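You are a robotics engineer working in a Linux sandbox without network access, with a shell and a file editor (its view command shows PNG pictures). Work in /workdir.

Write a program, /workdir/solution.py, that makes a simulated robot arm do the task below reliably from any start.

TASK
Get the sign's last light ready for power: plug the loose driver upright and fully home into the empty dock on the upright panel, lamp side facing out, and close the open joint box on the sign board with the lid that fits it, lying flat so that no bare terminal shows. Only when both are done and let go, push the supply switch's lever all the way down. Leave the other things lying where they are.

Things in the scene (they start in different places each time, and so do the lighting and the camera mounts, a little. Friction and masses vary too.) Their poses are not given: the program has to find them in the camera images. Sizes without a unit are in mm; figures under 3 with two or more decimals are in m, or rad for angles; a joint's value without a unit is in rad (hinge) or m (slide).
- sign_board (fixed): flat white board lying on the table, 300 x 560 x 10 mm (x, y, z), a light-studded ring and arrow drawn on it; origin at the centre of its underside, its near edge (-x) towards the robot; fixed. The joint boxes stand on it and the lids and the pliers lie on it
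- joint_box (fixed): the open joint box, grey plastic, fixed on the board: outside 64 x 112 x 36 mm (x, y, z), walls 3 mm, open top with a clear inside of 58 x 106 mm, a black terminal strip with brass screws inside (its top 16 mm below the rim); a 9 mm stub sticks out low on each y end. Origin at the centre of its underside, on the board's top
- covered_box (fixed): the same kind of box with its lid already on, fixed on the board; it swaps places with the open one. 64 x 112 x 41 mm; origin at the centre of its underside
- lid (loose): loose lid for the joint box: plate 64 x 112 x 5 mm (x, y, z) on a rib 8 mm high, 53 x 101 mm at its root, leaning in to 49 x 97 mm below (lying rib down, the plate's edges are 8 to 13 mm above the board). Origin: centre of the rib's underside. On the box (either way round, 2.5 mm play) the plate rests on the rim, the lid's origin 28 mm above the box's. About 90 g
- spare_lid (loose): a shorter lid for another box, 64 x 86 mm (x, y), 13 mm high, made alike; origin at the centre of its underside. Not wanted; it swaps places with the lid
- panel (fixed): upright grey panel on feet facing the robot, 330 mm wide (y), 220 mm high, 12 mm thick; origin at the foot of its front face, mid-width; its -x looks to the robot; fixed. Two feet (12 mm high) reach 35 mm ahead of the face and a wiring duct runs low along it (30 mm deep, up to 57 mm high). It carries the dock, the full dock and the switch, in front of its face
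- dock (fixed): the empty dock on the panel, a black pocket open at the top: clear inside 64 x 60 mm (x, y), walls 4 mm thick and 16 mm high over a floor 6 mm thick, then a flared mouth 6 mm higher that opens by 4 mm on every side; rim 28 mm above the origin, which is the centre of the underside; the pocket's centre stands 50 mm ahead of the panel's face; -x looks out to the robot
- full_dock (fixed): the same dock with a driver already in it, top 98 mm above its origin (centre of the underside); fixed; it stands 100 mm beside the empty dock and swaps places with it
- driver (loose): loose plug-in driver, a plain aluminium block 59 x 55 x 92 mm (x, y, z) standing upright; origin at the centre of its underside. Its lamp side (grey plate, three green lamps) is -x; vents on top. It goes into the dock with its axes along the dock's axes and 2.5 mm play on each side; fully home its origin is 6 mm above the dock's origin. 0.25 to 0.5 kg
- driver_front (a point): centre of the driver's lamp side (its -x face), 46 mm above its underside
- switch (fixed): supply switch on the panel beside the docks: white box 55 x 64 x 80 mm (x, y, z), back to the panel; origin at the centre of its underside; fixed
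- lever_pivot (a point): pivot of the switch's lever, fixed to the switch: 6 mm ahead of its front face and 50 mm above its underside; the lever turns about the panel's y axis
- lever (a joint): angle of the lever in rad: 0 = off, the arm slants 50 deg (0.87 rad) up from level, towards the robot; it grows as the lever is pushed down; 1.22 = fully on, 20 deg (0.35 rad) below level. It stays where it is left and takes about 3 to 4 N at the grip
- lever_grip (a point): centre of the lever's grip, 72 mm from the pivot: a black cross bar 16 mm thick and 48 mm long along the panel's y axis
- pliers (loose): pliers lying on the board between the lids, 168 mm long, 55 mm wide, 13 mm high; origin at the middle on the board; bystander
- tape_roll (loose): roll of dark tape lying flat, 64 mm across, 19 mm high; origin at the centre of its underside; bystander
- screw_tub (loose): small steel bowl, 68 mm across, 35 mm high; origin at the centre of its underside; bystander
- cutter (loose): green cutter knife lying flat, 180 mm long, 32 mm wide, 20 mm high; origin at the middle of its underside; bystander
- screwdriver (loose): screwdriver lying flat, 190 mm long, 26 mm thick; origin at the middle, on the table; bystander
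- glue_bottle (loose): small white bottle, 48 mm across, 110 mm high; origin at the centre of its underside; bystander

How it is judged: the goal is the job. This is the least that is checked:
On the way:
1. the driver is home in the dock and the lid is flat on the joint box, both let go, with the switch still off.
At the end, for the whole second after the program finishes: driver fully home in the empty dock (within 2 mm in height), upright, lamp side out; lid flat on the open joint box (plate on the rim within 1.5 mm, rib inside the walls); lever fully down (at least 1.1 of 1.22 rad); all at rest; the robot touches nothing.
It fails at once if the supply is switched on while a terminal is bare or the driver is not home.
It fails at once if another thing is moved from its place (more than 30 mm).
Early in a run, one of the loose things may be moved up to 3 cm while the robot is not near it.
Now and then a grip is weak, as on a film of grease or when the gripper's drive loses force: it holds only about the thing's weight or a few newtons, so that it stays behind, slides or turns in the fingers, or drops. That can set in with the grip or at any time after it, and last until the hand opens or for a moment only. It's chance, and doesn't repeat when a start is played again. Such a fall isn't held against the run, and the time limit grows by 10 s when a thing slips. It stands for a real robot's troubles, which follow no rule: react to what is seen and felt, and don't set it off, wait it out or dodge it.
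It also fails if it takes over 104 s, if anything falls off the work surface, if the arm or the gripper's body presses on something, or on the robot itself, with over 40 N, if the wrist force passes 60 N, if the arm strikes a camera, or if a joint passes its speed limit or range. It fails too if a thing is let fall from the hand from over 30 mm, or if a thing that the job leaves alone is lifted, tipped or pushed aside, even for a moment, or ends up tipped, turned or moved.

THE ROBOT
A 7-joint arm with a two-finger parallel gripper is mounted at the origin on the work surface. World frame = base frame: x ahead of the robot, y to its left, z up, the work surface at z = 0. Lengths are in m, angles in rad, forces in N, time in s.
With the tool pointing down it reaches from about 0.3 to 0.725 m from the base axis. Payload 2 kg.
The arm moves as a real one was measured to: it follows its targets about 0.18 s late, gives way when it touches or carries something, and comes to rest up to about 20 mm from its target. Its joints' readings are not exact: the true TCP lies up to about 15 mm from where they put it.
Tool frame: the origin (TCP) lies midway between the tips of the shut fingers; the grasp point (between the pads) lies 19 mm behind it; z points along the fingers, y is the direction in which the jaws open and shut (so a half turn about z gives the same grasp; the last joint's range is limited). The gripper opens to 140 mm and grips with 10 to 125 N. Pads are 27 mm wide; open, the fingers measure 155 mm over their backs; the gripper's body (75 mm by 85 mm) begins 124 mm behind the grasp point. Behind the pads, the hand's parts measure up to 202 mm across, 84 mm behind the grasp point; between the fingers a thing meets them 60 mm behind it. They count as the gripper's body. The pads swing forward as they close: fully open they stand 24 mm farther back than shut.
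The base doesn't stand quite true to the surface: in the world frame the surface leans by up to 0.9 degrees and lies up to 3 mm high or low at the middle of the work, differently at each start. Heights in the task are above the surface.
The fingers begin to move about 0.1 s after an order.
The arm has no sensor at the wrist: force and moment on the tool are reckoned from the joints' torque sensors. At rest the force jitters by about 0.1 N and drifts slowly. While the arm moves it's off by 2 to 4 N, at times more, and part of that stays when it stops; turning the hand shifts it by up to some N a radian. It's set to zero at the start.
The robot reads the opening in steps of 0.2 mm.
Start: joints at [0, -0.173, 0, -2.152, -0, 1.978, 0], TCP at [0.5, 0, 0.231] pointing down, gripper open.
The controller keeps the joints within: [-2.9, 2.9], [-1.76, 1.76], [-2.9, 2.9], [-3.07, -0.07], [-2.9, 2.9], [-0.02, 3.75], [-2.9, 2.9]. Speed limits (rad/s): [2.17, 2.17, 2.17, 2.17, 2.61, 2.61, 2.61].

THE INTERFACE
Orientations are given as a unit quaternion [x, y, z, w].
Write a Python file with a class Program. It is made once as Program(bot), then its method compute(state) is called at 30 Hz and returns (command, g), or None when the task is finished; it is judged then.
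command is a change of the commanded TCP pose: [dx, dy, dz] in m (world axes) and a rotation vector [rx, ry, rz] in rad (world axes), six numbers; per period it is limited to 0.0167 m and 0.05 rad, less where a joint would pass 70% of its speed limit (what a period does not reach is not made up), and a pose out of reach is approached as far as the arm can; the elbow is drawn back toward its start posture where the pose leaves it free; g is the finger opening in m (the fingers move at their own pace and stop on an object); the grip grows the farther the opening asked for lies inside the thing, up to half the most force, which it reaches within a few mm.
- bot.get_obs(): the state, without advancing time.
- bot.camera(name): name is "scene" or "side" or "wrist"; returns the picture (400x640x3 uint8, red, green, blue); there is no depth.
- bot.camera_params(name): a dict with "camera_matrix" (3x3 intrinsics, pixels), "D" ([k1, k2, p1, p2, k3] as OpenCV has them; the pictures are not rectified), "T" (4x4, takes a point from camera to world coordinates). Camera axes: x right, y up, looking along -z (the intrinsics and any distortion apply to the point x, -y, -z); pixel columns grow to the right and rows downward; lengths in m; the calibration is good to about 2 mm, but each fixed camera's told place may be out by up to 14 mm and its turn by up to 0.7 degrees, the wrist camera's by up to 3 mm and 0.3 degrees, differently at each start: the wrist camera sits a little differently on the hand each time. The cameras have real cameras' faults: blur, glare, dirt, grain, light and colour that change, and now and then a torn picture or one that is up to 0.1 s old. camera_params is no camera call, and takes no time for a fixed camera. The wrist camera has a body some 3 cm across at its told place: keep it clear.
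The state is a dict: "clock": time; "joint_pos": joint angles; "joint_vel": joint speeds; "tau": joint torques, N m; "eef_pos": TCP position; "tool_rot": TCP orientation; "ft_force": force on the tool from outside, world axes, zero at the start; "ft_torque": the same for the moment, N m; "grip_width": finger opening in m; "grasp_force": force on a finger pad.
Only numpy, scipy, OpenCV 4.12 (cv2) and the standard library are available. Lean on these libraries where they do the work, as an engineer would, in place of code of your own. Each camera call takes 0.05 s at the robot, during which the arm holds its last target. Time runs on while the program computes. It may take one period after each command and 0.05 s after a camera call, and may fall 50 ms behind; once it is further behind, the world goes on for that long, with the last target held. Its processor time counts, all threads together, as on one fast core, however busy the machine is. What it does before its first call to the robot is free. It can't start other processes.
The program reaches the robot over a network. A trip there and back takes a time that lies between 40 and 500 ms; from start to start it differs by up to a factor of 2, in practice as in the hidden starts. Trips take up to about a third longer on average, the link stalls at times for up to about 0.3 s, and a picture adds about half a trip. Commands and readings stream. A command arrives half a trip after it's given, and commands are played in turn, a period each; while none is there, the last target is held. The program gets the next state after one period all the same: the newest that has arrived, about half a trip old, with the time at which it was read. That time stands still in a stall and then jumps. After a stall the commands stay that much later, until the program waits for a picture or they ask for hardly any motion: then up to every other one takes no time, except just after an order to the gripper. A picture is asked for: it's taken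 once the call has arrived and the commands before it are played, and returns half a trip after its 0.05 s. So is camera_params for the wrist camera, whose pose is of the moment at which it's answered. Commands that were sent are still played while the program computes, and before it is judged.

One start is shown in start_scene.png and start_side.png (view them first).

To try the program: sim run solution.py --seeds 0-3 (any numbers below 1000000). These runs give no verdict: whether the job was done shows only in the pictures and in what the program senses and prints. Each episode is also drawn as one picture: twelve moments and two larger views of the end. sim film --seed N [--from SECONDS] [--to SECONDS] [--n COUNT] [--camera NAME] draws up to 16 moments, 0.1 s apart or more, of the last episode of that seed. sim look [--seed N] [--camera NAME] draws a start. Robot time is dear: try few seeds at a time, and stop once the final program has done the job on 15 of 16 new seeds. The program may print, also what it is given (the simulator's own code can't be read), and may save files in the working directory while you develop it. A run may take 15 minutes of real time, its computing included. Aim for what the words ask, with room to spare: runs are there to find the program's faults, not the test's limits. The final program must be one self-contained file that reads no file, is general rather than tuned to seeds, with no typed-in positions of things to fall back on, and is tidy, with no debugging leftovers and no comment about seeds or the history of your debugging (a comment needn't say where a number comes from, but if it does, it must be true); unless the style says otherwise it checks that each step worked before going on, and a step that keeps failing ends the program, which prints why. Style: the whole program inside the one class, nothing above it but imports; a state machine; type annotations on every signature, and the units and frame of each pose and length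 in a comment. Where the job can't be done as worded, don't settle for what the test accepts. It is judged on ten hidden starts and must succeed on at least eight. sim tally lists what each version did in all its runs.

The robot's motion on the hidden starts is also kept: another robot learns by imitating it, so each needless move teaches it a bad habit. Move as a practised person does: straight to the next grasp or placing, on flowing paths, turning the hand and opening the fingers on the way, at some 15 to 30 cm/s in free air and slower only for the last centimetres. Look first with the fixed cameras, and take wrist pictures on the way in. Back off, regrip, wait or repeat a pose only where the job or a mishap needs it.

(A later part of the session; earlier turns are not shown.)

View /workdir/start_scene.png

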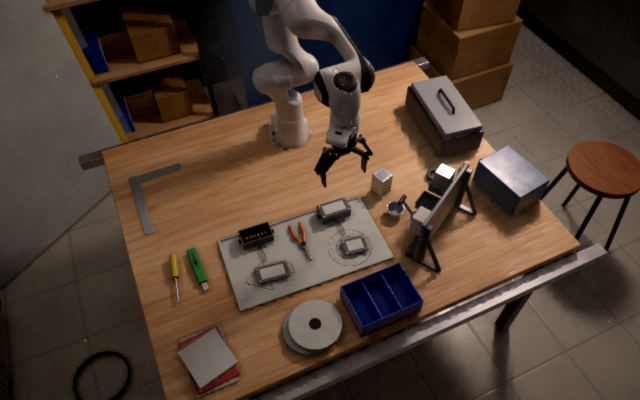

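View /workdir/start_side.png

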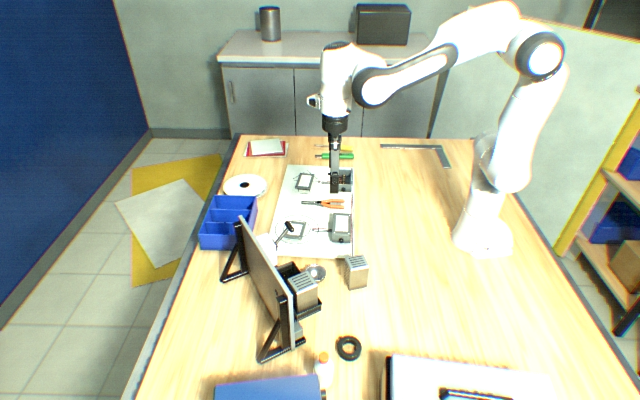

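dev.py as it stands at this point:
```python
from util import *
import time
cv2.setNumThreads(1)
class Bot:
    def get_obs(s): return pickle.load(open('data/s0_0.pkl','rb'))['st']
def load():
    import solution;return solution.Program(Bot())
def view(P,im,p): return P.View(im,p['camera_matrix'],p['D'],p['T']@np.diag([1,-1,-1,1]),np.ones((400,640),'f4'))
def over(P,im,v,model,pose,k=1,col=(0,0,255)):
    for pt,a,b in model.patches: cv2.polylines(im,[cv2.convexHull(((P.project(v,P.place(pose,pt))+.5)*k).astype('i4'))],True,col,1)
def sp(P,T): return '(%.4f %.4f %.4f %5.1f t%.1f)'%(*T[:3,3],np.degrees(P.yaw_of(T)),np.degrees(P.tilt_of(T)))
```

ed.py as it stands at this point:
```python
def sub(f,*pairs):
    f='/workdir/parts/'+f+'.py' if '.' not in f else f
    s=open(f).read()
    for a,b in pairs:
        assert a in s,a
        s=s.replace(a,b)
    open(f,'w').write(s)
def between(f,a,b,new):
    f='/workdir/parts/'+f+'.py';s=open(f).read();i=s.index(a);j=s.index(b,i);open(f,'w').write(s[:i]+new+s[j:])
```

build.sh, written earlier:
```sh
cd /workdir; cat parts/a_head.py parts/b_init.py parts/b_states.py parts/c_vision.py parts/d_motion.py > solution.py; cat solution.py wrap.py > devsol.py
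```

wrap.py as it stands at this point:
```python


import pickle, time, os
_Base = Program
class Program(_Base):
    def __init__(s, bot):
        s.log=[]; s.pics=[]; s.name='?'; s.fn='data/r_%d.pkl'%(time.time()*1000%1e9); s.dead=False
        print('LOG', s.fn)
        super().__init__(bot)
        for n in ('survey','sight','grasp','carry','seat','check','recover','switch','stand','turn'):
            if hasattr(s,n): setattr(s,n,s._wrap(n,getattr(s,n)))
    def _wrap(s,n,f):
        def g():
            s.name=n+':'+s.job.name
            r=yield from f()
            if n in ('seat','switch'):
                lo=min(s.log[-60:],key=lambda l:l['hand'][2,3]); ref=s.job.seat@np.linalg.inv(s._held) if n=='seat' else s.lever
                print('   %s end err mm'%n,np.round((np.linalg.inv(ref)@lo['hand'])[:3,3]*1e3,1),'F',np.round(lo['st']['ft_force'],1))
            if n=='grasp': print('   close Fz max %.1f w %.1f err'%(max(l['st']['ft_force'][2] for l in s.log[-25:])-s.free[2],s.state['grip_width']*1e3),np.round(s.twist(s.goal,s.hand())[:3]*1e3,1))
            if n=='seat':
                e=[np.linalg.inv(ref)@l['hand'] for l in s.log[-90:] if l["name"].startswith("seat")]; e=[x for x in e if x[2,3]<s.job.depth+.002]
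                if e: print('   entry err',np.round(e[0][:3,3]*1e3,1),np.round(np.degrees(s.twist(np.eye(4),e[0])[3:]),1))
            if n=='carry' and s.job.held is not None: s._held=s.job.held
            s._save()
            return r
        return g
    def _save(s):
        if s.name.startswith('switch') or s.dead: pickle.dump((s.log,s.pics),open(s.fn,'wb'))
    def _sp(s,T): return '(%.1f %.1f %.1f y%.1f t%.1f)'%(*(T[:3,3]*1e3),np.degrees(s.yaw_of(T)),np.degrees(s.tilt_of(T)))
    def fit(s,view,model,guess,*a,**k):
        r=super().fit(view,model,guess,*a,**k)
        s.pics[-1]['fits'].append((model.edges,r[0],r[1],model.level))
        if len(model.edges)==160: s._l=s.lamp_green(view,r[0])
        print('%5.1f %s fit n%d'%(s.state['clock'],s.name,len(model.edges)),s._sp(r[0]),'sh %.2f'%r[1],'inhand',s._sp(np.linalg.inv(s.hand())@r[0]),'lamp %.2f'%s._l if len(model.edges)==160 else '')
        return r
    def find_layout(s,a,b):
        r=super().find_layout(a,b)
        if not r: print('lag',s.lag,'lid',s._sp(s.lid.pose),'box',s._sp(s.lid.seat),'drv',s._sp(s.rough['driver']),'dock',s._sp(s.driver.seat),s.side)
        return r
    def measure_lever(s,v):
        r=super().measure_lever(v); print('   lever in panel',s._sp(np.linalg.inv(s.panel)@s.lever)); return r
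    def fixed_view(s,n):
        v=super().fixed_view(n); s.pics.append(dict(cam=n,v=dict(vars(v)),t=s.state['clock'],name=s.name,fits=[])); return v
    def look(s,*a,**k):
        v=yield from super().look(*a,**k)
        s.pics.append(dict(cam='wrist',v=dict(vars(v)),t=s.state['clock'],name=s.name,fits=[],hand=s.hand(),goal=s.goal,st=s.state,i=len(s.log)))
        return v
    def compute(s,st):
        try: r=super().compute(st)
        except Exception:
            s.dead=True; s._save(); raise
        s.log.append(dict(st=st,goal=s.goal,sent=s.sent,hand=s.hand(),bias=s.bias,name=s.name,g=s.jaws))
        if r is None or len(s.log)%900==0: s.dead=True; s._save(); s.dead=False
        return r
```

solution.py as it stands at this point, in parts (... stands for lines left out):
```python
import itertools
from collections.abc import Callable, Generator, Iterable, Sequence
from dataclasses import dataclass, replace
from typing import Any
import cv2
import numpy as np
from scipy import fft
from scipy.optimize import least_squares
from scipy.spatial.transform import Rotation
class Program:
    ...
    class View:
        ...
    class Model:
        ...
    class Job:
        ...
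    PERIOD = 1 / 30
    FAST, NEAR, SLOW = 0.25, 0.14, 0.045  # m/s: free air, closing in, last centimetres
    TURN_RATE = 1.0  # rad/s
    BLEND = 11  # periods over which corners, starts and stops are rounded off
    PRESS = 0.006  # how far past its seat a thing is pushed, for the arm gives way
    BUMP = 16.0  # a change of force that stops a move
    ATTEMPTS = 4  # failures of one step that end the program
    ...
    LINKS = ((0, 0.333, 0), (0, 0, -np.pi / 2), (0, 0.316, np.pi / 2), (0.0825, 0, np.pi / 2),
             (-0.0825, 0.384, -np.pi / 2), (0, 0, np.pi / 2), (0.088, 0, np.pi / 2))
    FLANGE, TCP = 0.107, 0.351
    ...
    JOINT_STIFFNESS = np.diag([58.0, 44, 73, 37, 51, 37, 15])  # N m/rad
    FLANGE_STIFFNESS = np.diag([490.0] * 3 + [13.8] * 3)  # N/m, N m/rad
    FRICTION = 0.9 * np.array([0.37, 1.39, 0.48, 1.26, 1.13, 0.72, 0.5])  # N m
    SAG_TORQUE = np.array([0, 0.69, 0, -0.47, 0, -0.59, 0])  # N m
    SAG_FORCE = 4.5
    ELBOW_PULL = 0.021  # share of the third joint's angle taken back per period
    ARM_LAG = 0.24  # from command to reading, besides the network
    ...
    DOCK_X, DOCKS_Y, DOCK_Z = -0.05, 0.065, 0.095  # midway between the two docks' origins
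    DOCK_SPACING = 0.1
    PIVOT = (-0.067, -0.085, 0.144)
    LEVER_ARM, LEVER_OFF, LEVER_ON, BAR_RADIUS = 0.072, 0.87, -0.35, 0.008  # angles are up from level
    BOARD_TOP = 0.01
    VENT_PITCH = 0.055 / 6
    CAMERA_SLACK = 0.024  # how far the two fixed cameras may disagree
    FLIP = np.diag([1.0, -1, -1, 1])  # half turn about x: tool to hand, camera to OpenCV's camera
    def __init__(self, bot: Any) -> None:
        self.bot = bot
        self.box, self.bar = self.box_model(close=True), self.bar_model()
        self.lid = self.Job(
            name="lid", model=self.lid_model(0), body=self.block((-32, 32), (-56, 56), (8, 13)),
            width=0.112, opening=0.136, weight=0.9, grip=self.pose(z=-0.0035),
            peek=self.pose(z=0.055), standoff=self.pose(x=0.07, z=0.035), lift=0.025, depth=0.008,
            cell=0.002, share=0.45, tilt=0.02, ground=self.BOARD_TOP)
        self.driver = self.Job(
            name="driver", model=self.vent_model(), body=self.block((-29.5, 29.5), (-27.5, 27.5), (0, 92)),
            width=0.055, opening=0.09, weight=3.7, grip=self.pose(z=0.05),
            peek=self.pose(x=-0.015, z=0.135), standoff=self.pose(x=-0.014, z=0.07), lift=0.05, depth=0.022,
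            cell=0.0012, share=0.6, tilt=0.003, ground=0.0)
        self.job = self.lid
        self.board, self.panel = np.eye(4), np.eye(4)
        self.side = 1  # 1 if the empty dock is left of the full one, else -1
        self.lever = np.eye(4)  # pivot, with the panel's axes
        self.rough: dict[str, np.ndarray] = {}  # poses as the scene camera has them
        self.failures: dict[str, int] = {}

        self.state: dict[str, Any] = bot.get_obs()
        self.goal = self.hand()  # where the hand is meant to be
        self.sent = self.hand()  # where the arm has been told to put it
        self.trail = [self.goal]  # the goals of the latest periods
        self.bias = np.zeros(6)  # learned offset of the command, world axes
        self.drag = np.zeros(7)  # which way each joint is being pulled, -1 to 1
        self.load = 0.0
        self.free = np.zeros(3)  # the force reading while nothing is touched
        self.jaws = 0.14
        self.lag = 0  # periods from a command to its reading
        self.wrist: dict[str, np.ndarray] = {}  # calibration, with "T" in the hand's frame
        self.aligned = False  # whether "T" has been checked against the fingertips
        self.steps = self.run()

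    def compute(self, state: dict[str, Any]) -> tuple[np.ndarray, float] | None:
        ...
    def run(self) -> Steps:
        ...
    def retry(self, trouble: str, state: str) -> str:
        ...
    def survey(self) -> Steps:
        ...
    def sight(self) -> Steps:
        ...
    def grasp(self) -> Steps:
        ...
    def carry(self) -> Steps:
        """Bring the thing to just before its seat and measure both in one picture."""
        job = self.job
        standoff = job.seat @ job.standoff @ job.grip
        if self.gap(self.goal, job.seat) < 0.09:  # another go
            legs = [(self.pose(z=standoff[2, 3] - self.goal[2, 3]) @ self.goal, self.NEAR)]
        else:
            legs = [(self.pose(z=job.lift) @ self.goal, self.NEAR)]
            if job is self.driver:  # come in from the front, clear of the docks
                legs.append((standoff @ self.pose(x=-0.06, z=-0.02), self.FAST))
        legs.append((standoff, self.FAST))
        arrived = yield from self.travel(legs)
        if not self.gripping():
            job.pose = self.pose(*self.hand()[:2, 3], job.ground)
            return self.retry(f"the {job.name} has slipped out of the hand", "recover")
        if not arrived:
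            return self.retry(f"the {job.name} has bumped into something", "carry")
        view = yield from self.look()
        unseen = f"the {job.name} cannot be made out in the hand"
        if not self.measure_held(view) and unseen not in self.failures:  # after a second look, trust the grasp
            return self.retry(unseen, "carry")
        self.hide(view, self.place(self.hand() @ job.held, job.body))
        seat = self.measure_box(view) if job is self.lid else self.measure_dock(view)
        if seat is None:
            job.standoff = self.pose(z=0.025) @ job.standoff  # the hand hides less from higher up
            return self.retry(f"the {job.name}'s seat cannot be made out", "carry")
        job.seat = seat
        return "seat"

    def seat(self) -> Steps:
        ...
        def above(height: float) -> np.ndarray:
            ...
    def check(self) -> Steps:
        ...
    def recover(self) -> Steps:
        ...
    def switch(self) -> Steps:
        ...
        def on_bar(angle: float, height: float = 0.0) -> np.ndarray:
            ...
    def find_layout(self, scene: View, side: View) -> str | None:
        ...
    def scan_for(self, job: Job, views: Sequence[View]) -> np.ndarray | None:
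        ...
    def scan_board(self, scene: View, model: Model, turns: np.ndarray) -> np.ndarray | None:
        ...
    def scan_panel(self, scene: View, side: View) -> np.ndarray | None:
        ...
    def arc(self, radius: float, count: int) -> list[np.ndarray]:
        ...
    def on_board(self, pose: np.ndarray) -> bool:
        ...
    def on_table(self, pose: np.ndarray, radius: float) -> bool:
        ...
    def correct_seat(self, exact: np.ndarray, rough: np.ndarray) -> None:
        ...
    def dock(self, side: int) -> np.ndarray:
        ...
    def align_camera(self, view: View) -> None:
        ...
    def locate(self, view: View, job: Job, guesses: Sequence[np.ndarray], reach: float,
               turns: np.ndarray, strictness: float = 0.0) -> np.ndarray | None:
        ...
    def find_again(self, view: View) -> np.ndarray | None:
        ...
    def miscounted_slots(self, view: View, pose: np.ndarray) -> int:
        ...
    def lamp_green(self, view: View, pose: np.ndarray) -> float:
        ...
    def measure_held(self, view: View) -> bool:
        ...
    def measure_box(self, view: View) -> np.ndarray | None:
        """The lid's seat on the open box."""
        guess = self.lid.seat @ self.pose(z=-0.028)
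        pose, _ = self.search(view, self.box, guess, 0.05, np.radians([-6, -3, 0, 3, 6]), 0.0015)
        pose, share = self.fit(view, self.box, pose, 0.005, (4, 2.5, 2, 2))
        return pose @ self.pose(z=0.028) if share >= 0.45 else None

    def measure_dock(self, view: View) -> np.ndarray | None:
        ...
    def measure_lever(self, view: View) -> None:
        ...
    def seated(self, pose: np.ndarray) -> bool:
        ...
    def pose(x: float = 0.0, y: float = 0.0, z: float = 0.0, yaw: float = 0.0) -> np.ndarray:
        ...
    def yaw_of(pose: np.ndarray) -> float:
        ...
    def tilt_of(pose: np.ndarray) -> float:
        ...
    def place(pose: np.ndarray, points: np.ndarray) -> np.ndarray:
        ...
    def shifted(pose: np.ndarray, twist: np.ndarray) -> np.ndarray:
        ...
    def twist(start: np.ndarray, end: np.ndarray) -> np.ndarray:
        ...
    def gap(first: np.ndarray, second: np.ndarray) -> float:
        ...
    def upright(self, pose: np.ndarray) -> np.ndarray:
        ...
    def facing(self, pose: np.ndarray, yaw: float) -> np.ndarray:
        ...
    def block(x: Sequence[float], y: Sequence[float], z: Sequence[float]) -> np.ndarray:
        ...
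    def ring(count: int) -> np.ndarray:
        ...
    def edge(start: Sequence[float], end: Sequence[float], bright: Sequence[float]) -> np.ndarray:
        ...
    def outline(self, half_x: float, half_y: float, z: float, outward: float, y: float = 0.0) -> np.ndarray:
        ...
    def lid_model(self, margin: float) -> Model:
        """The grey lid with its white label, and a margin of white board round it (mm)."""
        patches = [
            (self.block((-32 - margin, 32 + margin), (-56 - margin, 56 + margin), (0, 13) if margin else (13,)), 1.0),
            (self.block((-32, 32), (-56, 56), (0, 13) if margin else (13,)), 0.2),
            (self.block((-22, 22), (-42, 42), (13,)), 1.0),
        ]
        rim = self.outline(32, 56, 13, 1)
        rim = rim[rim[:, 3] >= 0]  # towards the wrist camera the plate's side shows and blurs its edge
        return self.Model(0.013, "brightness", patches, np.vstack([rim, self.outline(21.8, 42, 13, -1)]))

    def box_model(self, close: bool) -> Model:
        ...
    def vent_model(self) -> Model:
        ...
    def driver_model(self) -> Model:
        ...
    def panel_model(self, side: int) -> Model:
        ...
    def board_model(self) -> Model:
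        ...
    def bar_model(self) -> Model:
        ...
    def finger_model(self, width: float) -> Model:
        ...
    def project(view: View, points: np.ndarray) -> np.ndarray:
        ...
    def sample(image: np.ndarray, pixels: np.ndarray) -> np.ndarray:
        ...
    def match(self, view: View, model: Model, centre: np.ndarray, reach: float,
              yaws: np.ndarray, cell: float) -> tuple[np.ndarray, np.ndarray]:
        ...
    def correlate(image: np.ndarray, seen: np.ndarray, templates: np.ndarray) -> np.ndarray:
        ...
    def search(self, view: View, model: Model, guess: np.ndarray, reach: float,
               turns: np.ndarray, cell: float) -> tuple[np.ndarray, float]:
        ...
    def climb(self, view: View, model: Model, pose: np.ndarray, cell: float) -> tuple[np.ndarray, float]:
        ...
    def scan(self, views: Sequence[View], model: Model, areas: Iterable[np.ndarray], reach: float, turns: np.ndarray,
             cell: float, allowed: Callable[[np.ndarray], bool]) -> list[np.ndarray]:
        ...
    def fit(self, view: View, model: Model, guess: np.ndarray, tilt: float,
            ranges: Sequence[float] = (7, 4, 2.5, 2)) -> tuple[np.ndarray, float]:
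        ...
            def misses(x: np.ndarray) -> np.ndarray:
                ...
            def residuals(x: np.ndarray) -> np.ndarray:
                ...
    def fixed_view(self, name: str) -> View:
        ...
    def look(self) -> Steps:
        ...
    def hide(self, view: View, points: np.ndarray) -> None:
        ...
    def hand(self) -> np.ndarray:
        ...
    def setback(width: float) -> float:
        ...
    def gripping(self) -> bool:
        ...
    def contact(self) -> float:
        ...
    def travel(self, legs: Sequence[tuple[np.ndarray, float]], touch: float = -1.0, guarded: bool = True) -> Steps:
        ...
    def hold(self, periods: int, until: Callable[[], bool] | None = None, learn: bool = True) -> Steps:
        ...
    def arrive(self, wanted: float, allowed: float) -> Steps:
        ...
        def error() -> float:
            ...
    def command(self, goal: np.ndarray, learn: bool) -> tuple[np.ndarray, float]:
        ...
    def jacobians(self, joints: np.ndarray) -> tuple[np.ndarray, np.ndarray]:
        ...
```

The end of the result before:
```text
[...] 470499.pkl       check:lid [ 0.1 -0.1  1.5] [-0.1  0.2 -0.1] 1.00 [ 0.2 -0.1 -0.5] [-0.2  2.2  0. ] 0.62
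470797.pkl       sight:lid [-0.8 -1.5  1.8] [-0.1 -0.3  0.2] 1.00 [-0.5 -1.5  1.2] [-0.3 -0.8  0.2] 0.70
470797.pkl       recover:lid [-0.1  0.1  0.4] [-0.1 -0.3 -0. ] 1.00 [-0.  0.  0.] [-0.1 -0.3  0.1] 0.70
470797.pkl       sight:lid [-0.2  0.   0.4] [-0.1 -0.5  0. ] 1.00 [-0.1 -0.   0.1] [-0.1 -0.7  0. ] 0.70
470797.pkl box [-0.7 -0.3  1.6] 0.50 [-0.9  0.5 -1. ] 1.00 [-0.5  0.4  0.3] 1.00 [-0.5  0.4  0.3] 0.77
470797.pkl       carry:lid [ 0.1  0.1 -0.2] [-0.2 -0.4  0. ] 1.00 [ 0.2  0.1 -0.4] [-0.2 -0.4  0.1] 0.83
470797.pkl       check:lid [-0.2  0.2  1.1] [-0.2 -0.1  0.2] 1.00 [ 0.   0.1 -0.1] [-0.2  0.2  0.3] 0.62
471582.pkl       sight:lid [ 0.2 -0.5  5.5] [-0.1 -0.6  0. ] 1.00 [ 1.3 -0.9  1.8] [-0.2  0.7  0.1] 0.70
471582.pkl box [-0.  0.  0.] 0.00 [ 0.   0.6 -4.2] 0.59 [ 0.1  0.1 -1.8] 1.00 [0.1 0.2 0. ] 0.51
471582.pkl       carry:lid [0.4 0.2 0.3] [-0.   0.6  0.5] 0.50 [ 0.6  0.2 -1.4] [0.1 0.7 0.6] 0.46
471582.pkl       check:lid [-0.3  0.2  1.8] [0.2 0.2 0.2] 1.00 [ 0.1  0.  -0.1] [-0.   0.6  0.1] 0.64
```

```bash
cd /workdir && cat > c2.py <<'E'
from dev import *
import glob
P=load()
def offs(v,T,e):
    g=cv2.GaussianBlur(v.rgb.astype('f4').mean(2),(0,0),.7);o=np.arange(-2.5,2.51,.1)/1000
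    pts=e[:,None,:3]+o[None,:,None]*e[:,None,3:];px=P.project(v,P.place(T,pts));pr=P.sample(g,px).mean(0);d=np.gradient(pr);d=np.convolve(d,np.ones(5),'same');return o[d.argmax()]*1e3
for fn in sorted(glob.glob('data/r_*')):
    log,pics=pickle.load(open(fn,'rb'))
    for p in pics:
        if p['cam']!='wrist' or not p['name'].endswith('lid'): continue
        v=P.View(**p['v']);v.clear[:]=1
        for e,T,sh,lv in p['fits'][:2]:
            if len(e)==148 and sh>.4:
                n=len(P.outline(21.8,42,13,-1));r,s=P.fit(v,P.Model(.013,'',[],e[-n:]),P.upright(T),.008);o=[]
                for E in (e[:-n],e[-n:]):
                    for d in ((0,-1,0),(0,1,0),(1,0,0),(-1,0,0)):
                        k=(E[:,3:]==d).all(1)
                        if k.any(): o.append(offs(v,r,E[k]))
                print(fn[-10:],p['name'],'rim',np.round(o[:3],1),'label',np.round(o[3:],1),'mean grey',v.rgb.mean().round());break
E
python3 c2.py
```

```text
768819.pkl sight:lid rim [ 2.3 -0.8 -0.8] label [0.3 0.4 0.4 0.4] mean grey 147.0
768819.pkl carry:lid rim [ 0.7 -0.1 -0.3] label [0.1 0.2 0.2 0.1] mean grey 157.0
768819.pkl check:lid rim [ 1.7 -0.7 -0.4] label [0.3 0.4 0.3 0.4] mean grey 154.0
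015784.pkl sight:lid rim [ 1.9 -0.4  0.2] label [0.1 0.1 0.1 0.1] mean grey 93.0
015784.pkl carry:lid rim [0.6 0.  0. ] label [0.2 0.2 0.2 0.2] mean grey 122.0
015784.pkl check:lid rim [ 2.3 -0.6  0.6] label [0.2 0.2 0.5 0.3] mean grey 101.0
016339.pkl sight:lid rim [ 1.  -0.7 -0.5] label [0.3 0.3 0.3 0.3] mean grey 150.0
016339.pkl carry:lid rim [ 0.8  0.  -0.3] label [-0.1  0.   0.   0. ] mean grey 171.0
016339.pkl check:lid rim [ 1.7 -0.7  0.4] label [0.3 0.2 0.3 0.2] mean grey 158.0
017231.pkl sight:lid rim [ 2.3  1.5 -0.7] label [0.2 0.1 0.3 0.2] mean grey 49.0
017231.pkl sight:lid rim [ 2.3  0.6 -0.7] label [0.3 0.3 0.2 0.3] mean grey 50.0
017231.pkl sight:lid rim [ 2.3 -0.2 -0.7] label [0.3 0.4 0.3 0.2] mean grey 49.0
017231.pkl sight:lid rim [ 2.3 -0.1 -0.8] label [0.3 0.3 0.3 0.2] mean grey 49.0
017237.pkl sight:lid rim [ 0.7 -1.2 -1.3] label [0.2 0.  0.  0.1] mean grey 199.0
470488.pkl sight:lid rim [ 0.9 -0.6 -0.5] label [0.3 0.3 0.3 0.3] mean grey 150.0
470488.pkl carry:lid rim [ 0.8  0.1 -0.4] label [-0.1  0.  -0.1 -0.1] mean grey 171.0
470488.pkl check:lid rim [ 1.  -0.6 -0.1] label [0.3 0.2 0.3 0.2] mean grey 158.0
470499.pkl sight:lid rim [ 2.3  1.4 -0.6] label [0.2 0.2 0.3 0.3] mean grey 49.0
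470499.pkl carry:lid rim [ 0.2  0.  -1.4] label [0.4 0.4 0.4 0.5] mean grey 73.0
470499.pkl check:lid rim [ 2.3 -0.1 -0.7] label [0.3 0.4 0.3 0.2] mean grey 62.0
470797.pkl sight:lid rim [ 2.  -0.5  0.2] label [0.1 0.1 0.1 0.1] mean grey 93.0
470797.pkl recover:lid rim [ 1.8 -0.1  0.1] label [0.1 0.1 0.1 0.1] mean grey 91.0
470797.pkl sight:lid rim [ 2.  -0.1  0.1] label [0.1 0.1 0.  0. ] mean grey 91.0
470797.pkl carry:lid rim [0.8 0.  0.2] label [0.1 0.1 0.1 0.2] mean grey 122.0
470797.pkl check:lid rim [ 2.3 -0.6 -0.2] label [0.2 0.2 0.2 0.2] mean grey 101.0
471582.pkl sight:lid rim [ 0.8 -1.2 -1.2] label [0.2 0.  0.  0.1] mean grey 199.0
471582.pkl carry:lid rim [ 0.  -0.6 -0.9] label [ 0.   0.  -0.6  0.1] mean grey 215.0
471582.pkl check:lid rim [ 0.8 -1.1 -0.6] label [-0.1 -0.2 -0.1 -0.1] mean grey 211.0
```

```bash
cd /workdir && python3 - <<'E'
from ed import *
import glob
def anysub(a,b):
    for f in ('a_head','b_init','b_states','c_vision','d_motion'):
        if a in open(f'parts/{f}.py').read(): return sub(f,(a,b))
    assert 0,a
open('ed.py','a').write('''
def anysub(a,b):
    for f in ('a_head','b_init','b_states','c_vision','d_motion'):
        if a in open(f'/workdir/parts/{f}.py').read(): return sub(f,(a,b))
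    assert 0,a
''')
anysub('''        return self.Model(0.013, "brightness", patches, np.vstack([rim, self.outline(21.8, 42, 13, -1)]))''','''        label = self.outline(21.8, 42, 13, -1)  # counts double, for no shadow lies along it
        return self.Model(0.013, "brightness", patches, np.vstack([rim, label, label]))''')
anysub("cell=0.002, share=0.45, tilt=0.02","cell=0.002, share=0.53, tilt=0.012")
anysub('''        self.hide(view, self.place(self.hand() @ job.held, job.body))
''','''        if job is self.driver and self.lamp_green(view, self.hand() @ job.held) < 0.05:
            return self.retry("the driver's lamps are not seen to face out", "carry")
        self.hide(view, self.place(self.hand() @ job.held, job.body))
''')
E
sh build.sh; OMP_NUM_THREADS=1 python3 reg2.py 2>&1 | grep -v driver
```

```text
data/r_219768819.pkl
  fingers [-1.1 -1.5 -2.6] 0.74
  sight:lid 5/5 [ 22.  -12.7 -50.2  13.7   1.4   0.6] dev [0. 0. 0. 0.] sh 0.77
  held:lid 5/5 [-1.5  0.2  1.4 -2.   1.2  1.1] dev [0. 0. 0. 0.] sh 0.86
  seat:lid 5/5 [-54.2  -1.7 -28.5  -3.   -0.4   0.2] dev [0. 0. 0. 0.] sh 0.77
  check:lid 5/5 [ -2.6  -0.6 -63.   -3.4   2.    1.7] dev [0. 0. 0. 0.] sh 0.73
data/r_220015784.pkl
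  fingers [-0.5 -1.6  1.3] 0.56
  sight:lid 5/5 [ -2.2   3.4 -50.5  -7.4  -0.7   0.2] dev [0.  0.  0.1 0. ] sh 0.78
  held:lid 5/5 [ 0.4 -1.4  2.   1.3 -0.2  1.3] dev [0. 0. 0. 0.] sh 0.89
  seat:lid 5/5 [-77.2  -1.8 -31.1  -0.1  -1.1   0.2] dev [0. 0. 0. 0.] sh 0.77
  check:lid 5/5 [ -3.8  -0.6 -63.5  -0.4  -1.1   2.1] dev [0. 0. 0. 0.] sh 0.71
data/r_220016339.pkl
  fingers [ 1.7 -0.8 -0.9] 0.79
  sight:lid 5/5 [ -3.1 -24.2 -54.1  13.1   1.2   0.4] dev [0. 0. 0. 0.] sh 0.78
  held:lid 5/5 [-0.8 -0.7  0.3 -1.9  0.6  0.3] dev [0. 0. 0. 0.] sh 0.78
  seat:lid 5/5 [-69.1 -14.4 -31.1  -3.1  -0.7   0.1] dev [0. 0. 0. 0.] sh 0.72
  check:lid 5/5 [ -3.1  -0.8 -58.5  -3.7   0.3   2.6] dev [0. 0. 0. 0.] sh 0.71
data/r_220017231.pkl
  fingers [ 0.9 -3.6 -0.1] 0.56
  sight:lid 5/5 [ -1.1  -8.6 -52.  -10.3   1.5  -0.1] dev [0. 0. 0. 0.] sh 0.61
data/r_220017237.pkl
  fingers [ 1.2 -0.9  1.9] 0.44
  sight:lid 5/5 [ 23.  -21.  -49.7   9.6   0.8   0.2] dev [0. 0. 0. 0.] sh 0.79
  held:lid 4/5 [-2.  -0.9  1.5 -1.8  3.2 -0.3] dev [0. 0. 0. 0.] sh 0.10 <<<<
  seat:lid 5/5 [-51.2 -10.5 -28.5  -3.2  -0.5   0.1] dev [0. 0. 0. 0.] sh 0.51
data/r_220470488.pkl
  fingers [ 1.7 -0.9 -0.8] 0.62
  sight:lid 5/5 [ -3.1 -24.2 -54.1  13.1   1.3   0.4] dev [0. 0. 0. 0.] sh 0.79
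  held:lid 5/5 [-0.5  0.2  0.2 -2.   0.4  0.4] dev [0. 0. 0. 0.] sh 0.78
  seat:lid 5/5 [-69.8 -10.5 -31.3  -3.1  -0.7   0.1] dev [0. 0. 0. 0.] sh 0.72
  check:lid 5/5 [  2.4  -0.8 -61.9  -3.7   1.2   1. ] dev [0. 0. 0. 0.] sh 0.77
data/r_220470499.pkl
  fingers [ 0.9 -3.6 -0.1] 0.65
  sight:lid 5/5 [ -1.4  -8.5 -51.8 -10.4   1.5  -0.1] dev [0. 0. 0. 0.] sh 0.61
  held:lid 5/5 [-2.   0.1  1.   1.3  2.1  0.4] dev [0. 0. 0. 0.] sh 0.00
  seat:lid 2/5 [-75.4  -4.1 -25.1   2.1  -0.8   0.1] dev [0. 0. 0. 0.] sh 0.33 <<<<
  check:lid 5/5 [  1.1  -4.  -63.6   2.6   2.7   0. ] dev [0.  0.  0.1 0. ] sh 0.71
data/r_220470797.pkl
  fingers [-0.5 -1.6  1.3] 0.44
  sight:lid 5/5 [ -2.2   3.4 -50.5  -7.4  -0.7   0.2] dev [0.  0.  0.1 0. ] sh 0.78
  held:lid 5/5 [-0.4  0.2  3.4  1.7 -0.4  0.9] dev [0. 0. 0. 0.] sh 0.89
  seat:lid 5/5 [-76.2  -0.1 -31.   -0.   -1.1   0.2] dev [0. 0. 0. 0.] sh 0.77
  check:lid 5/5 [ -3.3  -2.  -64.7   0.    0.3   1.2] dev [0. 0. 0. 0.] sh 0.73
data/r_220471582.pkl
  fingers [ 1.2 -0.9  1.9] 0.44
  sight:lid 5/5 [ 23.  -21.  -49.6   9.6   0.9   0.2] dev [0. 0. 0. 0.] sh 0.79
  held:lid 3/5 [-2.  -0.   1.9 -1.6  2.2 -0.2] dev [0. 0. 0. 0.] sh 0.00 <<<<
  seat:lid 5/5 [-51.8  -9.9 -28.7  -3.2  -0.4   0.1] dev [0. 0. 0. 0.] sh 0.51
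  check:lid 5/5 [ -0.5  -1.9 -64.1  -3.1   0.8   0.4] dev [0. 0. 0. 0.] sh 0.73
```

```bash
cd /workdir && python3 -c "
from ed import *
anysub('if share >= 0.45 else None','if share > 0.32 else None')"; sed -i 's/len(model.edges)==160/model is s.driver.model/g' wrap.py; sh build.sh; sim run devsol.py --seeds 5-8
```

```text
seed 5: ran (30.92 s, 0.82 s of it while the program computed)
  peaks (forces smoothed over 0.04 s; joint_speed as a share of its limit): {'wrist_N': 13.25, 'joint_speed': 0.53}
  printed:
    LOG data/r_220890095.pkl
    lag 11 lid (607.0 -31.0 10.0 y-6.0 t0.0) box (444.0 -38.0 38.0 y-2.0 t0.0) drv (396.6 207.8 0.0 y22.0 t0.0) dock (566.2 350.0 101.0 y31.6 t0.0) 1
      3.0 sight:lid fit n62 (608.0 -31.7 63.0 y-5.9 t0.5) sh 0.44 inhand (-2.5 -0.5 -1.0 y-0.3 t0.2) 
      3.0 sight:lid fit n224 (622.1 -23.5 12.2 y-5.7 t0.5) sh 0.68 inhand (10.4 9.4 -51.8 y-0.1 t0.9) 
       close Fz max 2.2 w 109.9 err [1.9 0.5 2.1]
      7.1 carry:lid fit n224 (518.0 -34.7 75.5 y-2.4 t1.0) sh 0.98 inhand (-2.5 -0.2 1.5 y0.0 t0.3) 
      7.1 carry:lid fit n276 (458.0 -27.7 13.3 y-1.8 t0.2) sh 0.49 inhand (-62.0 4.2 -61.4 y0.5 t0.9) 
       seat end err mm [-0.2 -1.6 -0.6] F [-7.9 -0.  33.3]
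       entry err [-0.2 -1.4  8.9] [ 0.1  0.  -0.2]
     10.6 check:lid fit n224 (457.7 -30.7 40.7 y-2.1 t1.0) sh 0.64 inhand (-2.9 -1.9 -58.4 y-0.1 t0.5) 
     10.6 check:lid fit n224 (457.7 -30.7 40.7 y-2.1 t1.0) sh 0.64 inhand (-2.9 -1.9 -58.4 y-0.1 t0.4) 
     13.1 sight:driver fit n160 (386.2 233.2 6.2 y19.5 t0.2) sh 0.75 inhand (18.4 2.8 -129.8 y-2.4 t0.2) lamp 0.11
       close Fz max 1.6 w 54.1 err [-0.1  0.6 -2.4]
     17.2 carry:driver fit n160 (570.2 357.7 174.6 y30.8 t0.5) sh 1.00 inhand (-0.3 -0.2 -46.9 y-0.2 t0.5) lamp 0.32
     17.2 carry:driver fit n160 (635.7 270.9 107.4 y30.1 t0.2) sh 1.00 inhand (11.4 -108.6 -113.6 y-0.8 t0.4) lamp 0.30
       seat end err mm [-0.4  0.6  0.1] F [-6.8 -5.1 12.3]
       entry err [-1.1 -0.3 23. ] [ 0.1  0.3 -0. ]
     21.1 check:driver fit n160 (587.4 357.2 105.3 y30.3 t0.1) sh 0.70 inhand (16.8 -0.4 -141.7 y0.1 t0.2) lamp 0.25
     21.1 check:driver fit n160 (587.4 357.2 105.3 y30.3 t0.1) sh 0.70 inhand (16.8 -0.4 -141.7 y0.1 t0.2) lamp 0.25
       lever in panel (-67.0 -85.0 144.0 y0.0 t0.0)
    26.0 s: the lever was not felt to reach its stop (1 of 4)
       switch end err mm [-76.7  -1.6 -22.4] F [-7.  -5.9 10.5]
       switch end err mm [-67.4  -0.2 -20.4] F [-8.  -3.2 18.7]
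    Done: the box is closed, the driver is home and the supply is on.
seed 6: ran (27.77 s, 0.64 s of it while the program computed)
  peaks (forces smoothed over 0.04 s; joint_speed as a share of its limit): {'wrist_N': 12.87, 'joint_speed': 0.52}
  printed:
    LOG data/r_220890095.pkl
    lag 11 lid (624.0 -330.0 10.0 y-13.0 t0.0) box (464.0 -38.0 38.0 y-2.0 t0.0) drv (393.6 284.8 0.0 y40.0 t0.0) dock (625.5 277.8 101.0 y25.9 t0.0) -1
      3.7 sight:lid fit n62 (630.6 -333.7 66.5 y-13.3 t1.4) sh 0.59 inhand (-0.1 -0.6 2.0 y0.1 t0.1) 
      3.7 sight:lid fit n224 (620.0 -333.5 16.3 y-16.7 t0.3) sh 0.76 inhand (-11.4 -2.3 -48.0 y-3.3 t1.5) 
       close Fz max 8.8 w 107.6 err [-0.1  0.5  1.1]
      8.5 carry:lid fit n224 (531.8 -40.8 79.6 y-2.4 t0.6) sh 0.87 inhand (1.0 0.0 2.4 y-0.0 t0.4) 
      8.5 carry:lid fit n276 (466.3 -37.8 18.8 y-1.2 t0.4) sh 0.63 inhand (-64.4 0.2 -58.8 y1.1 t0.3) 
       seat end err mm [-1.3 -0.5 -2. ] F [-6.3  0.6 22.6]
       entry err [-1.5 -0.9  8.7] [-0.1 -0.1 -0.4]
     12.0 check:lid fit n224 (464.9 -39.8 46.6 y-1.7 t1.6) sh 0.76 inhand (-3.6 -1.3 -59.5 y-0.2 t1.4) 
     14.4 sight:driver fit n160 (429.6 281.9 9.1 y35.4 t0.3) sh 1.00 inhand (23.1 -6.9 -123.9 y-0.3 t0.3) lamp 0.12
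       close Fz max 2.4 w 53.6 err [-0.7  0.9 -1. ]
     18.5 carry:driver fit n160 (627.5 269.5 176.4 y26.1 t0.4) sh 1.00 inhand (0.6 0.2 -48.5 y0.1 t0.4) lamp 0.16
     18.5 carry:driver fit n160 (588.5 369.6 102.0 y25.0 t0.2) sh 1.00 inhand (9.6 107.6 -122.4 y-1.0 t0.4) lamp 0.13
       seat end err mm [-0.2 -0.8  3.2] F [-4.4  0.5  3.1]
       entry err [-0.7 -0.9 23.8] [-0.2  0.2  0.2]
     22.3 check:driver fit n160 (632.5 277.0 104.4 y25.1 t0.3) sh 1.00 inhand (16.2 -3.2 -138.1 y0.2 t0.1) lamp 0.10
       lever in panel (-69.2 -85.1 144.0 y-0.0 t0.0)
       switch end err mm [-74.3   0.5 -22.3] F [-8.4 -2.3 15.7]
    Done: the box is closed, the driver is home and the supply is on.
seed 7: ran (32.88 s, 0.44 s of it while the program computed)
  peaks (forces smoothed over 0.04 s; joint_speed as a share of its limit): {'wrist_N': 11.29, 'joint_speed': 0.52}
  printed:
    LOG data/r_220890746.pkl
    lag 11 lid (587.0 -318.0 10.0 y15.0 t0.0) box (437.0 -310.0 38.0 y-2.0 t0.0) drv (401.6 301.6 0.0 y30.0 t0.0) dock (556.9 386.2 101.0 y29.8 t0.0) 1
      3.5 sight:lid fit n62 (590.7 -320.4 66.0 y14.8 t0.8) sh 0.71 inhand (-0.2 -2.4 1.1 y0.1 t0.4) 
      3.5 sight:lid fit n224 (606.3 -336.2 12.5 y15.1 t0.4) sh 0.80 inhand (10.8 -21.3 -52.5 y0.4 t0.6) 
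       close Fz max 3.2 w 108.6 err [ 2.3 -1.1  2.7]
      7.7 carry:lid fit n224 (514.2 -320.0 73.9 y-1.7 t0.5) sh 0.94 inhand (-1.3 0.3 1.0 y0.1 t0.2) 
      7.7 carry:lid fit n276 (455.9 -327.7 13.8 y-2.0 t0.6) sh 0.76 inhand (-58.8 -9.5 -59.6 y-0.1 t1.1) 
       seat end err mm [ 0.2  1.8 -2.5] F [-7.6  4.3 18.8]
       entry err [0.  0.6 9.8] [-0.   0.2 -0.2]
     11.2 check:lid fit n224 (455.4 -327.4 37.8 y-2.3 t0.6) sh 0.73 inhand (-2.8 -0.7 -63.1 y-0.6 t1.4) 
     15.2 sight:driver fit n160 (411.0 275.6 9.4 y29.4 t0.4) sh 1.00 inhand (20.6 -3.3 -123.3 y-4.8 t0.4) lamp 0.14
       close Fz max 1.6 w 54.1 err [-0.5  0.1 -1.8]
     19.2 carry:driver fit n160 (569.7 364.9 179.8 y29.5 t0.8) sh 1.00 inhand (0.6 0.2 -47.8 y0.2 t0.6) lamp 0.24
     19.2 carry:driver fit n160 (627.1 278.2 109.9 y28.3 t0.2) sh 0.83 inhand (8.0 -103.9 -117.2 y-1.1 t0.4) lamp 0.21
       seat end err mm [0.5 0.4 1. ] F [-4.  -0.6  4.5]
       entry err [-0.1 -0.5 23.8] [-0.   0.2  0.4]
     23.1 check:driver fit n160 (581.0 365.6 109.8 y29.7 t0.4) sh 1.00 inhand (16.8 -0.6 -138.8 y1.6 t0.3) lamp 0.18
       lever in panel (-67.0 -85.0 144.0 y0.0 t0.0)
    27.9 s: the lever was not felt to reach its stop (1 of 4)
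       switch end err mm [-76.2  -1.1 -24.3] F [-7.3 -0.9  8.1]
       switch end err mm [-67.4  -0.  -23.1] F [-6.5  0.1 22.4]
    Done: the box is closed, the driver is home and the supply is on.
seed 8: ran (34.63 s, 0.67 s of it while the program computed)
  peaks (forces smoothed over 0.04 s; joint_speed as a share of its limit): {'wrist_N': 15.64, 'joint_speed': 0.48}
  printed:
    LOG data/r_220890321.pkl
    lag 11 lid (623.0 -319.0 10.0 y-6.0 t0.0) box (476.0 -42.0 38.0 y2.0 t0.0) drv (475.6 179.8 0.0 y22.0 t0.0) dock (600.2 344.7 101.0 y30.1 t0.0) 1
      3.8 sight:lid fit n62 (629.7 -324.2 64.8 y-6.3 t1.4) sh 0.65 inhand (0.3 -2.4 0.6 y-0.2 t0.2) 
      3.8 sight:lid fit n224 (601.9 -314.7 13.9 y-7.4 t0.5) sh 0.76 inhand (-29.1 4.6 -49.8 y-1.3 t1.6) 
       close Fz max 10.2 w 107.6 err [0.2 0.4 2.6]
    6.9 s: the lid has slipped out of the hand (1 of 4)
      8.6 recover:lid fit n224 (669.0 -382.1 27.0 y1.7 t0.3) sh 0.15 inhand (74.4 -61.2 -60.2 y7.4 t0.2) 
     10.8 sight:lid fit n224 (631.0 -155.1 12.2 y36.9 t1.4) sh 0.78 inhand (-11.4 11.9 -55.9 y1.3 t1.5) 
       close Fz max 8.3 w 108.6 err [ 0.9  0.8 -1.3]
     14.6 carry:lid fit n224 (535.5 -38.1 80.1 y2.7 t0.7) sh 0.88 inhand (0.7 0.1 6.0 y0.2 t0.8) 
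     14.6 carry:lid fit n276 (453.9 -27.7 14.8 y0.7 t0.4) sh 0.72 inhand (-79.8 14.4 -60.0 y-1.7 t0.9) 
       seat end err mm [-0.4 -2.5  2.3] F [-10.1  -1.3  22.4]
       entry err [-0.7 -3.   9.9] [-0.1 -0.1  0. ]
     18.4 check:lid fit n224 (453.1 -29.5 42.5 y1.1 t0.5) sh 0.70 inhand (-2.7 -0.9 -55.5 y0.4 t0.2) 
     18.4 check:lid fit n224 (453.1 -29.5 42.5 y1.1 t0.5) sh 0.69 inhand (-2.7 -0.9 -55.5 y0.4 t0.2) 
     20.7 sight:driver fit n160 (465.9 201.7 4.6 y19.5 t0.3) sh 1.00 inhand (14.4 4.0 -129.3 y-2.0 t0.3) lamp 0.12
       close Fz max 3.3 w 53.6 err [ 0.3 -0.1 -0.5]
     24.9 carry:driver fit n160 (563.5 358.7 174.6 y29.4 t0.6) sh 1.00 inhand (-0.1 -0.0 -49.0 y-0.1 t0.4) lamp 0.20
     24.9 carry:driver fit n160 (622.6 279.1 102.9 y28.1 t0.2) sh 1.00 inhand (12.1 -98.7 -120.3 y-1.3 t0.3) lamp 0.17
       seat end err mm [ 0.8  0.3 -0.2] F [ 1.9  1.9 -1. ]
       entry err [-1.3 -0.6 23. ] [-0.   0.2  0.5]
     28.9 check:driver fit n160 (576.9 367.2 102.0 y28.6 t0.3) sh 1.00 inhand (15.9 -0.3 -140.6 y0.4 t0.1) lamp 0.15
       lever in panel (-67.0 -85.0 144.0 y0.0 t0.0)
       switch end err mm [-75.1  -2.7 -17.7] F [-2.4 -2.7 24.9]
    Done: the box is closed, the driver is home and the supply is on.
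seed 5 drawn, picture: /workdir/pics/film_25_5.png
seed 6 drawn, picture: /workdir/pics/film_25_6.png
seed 7 drawn, picture: /workdir/pics/film_25_7.png
seed 8 drawn, picture: /workdir/pics/film_25_8.png
4 run
```

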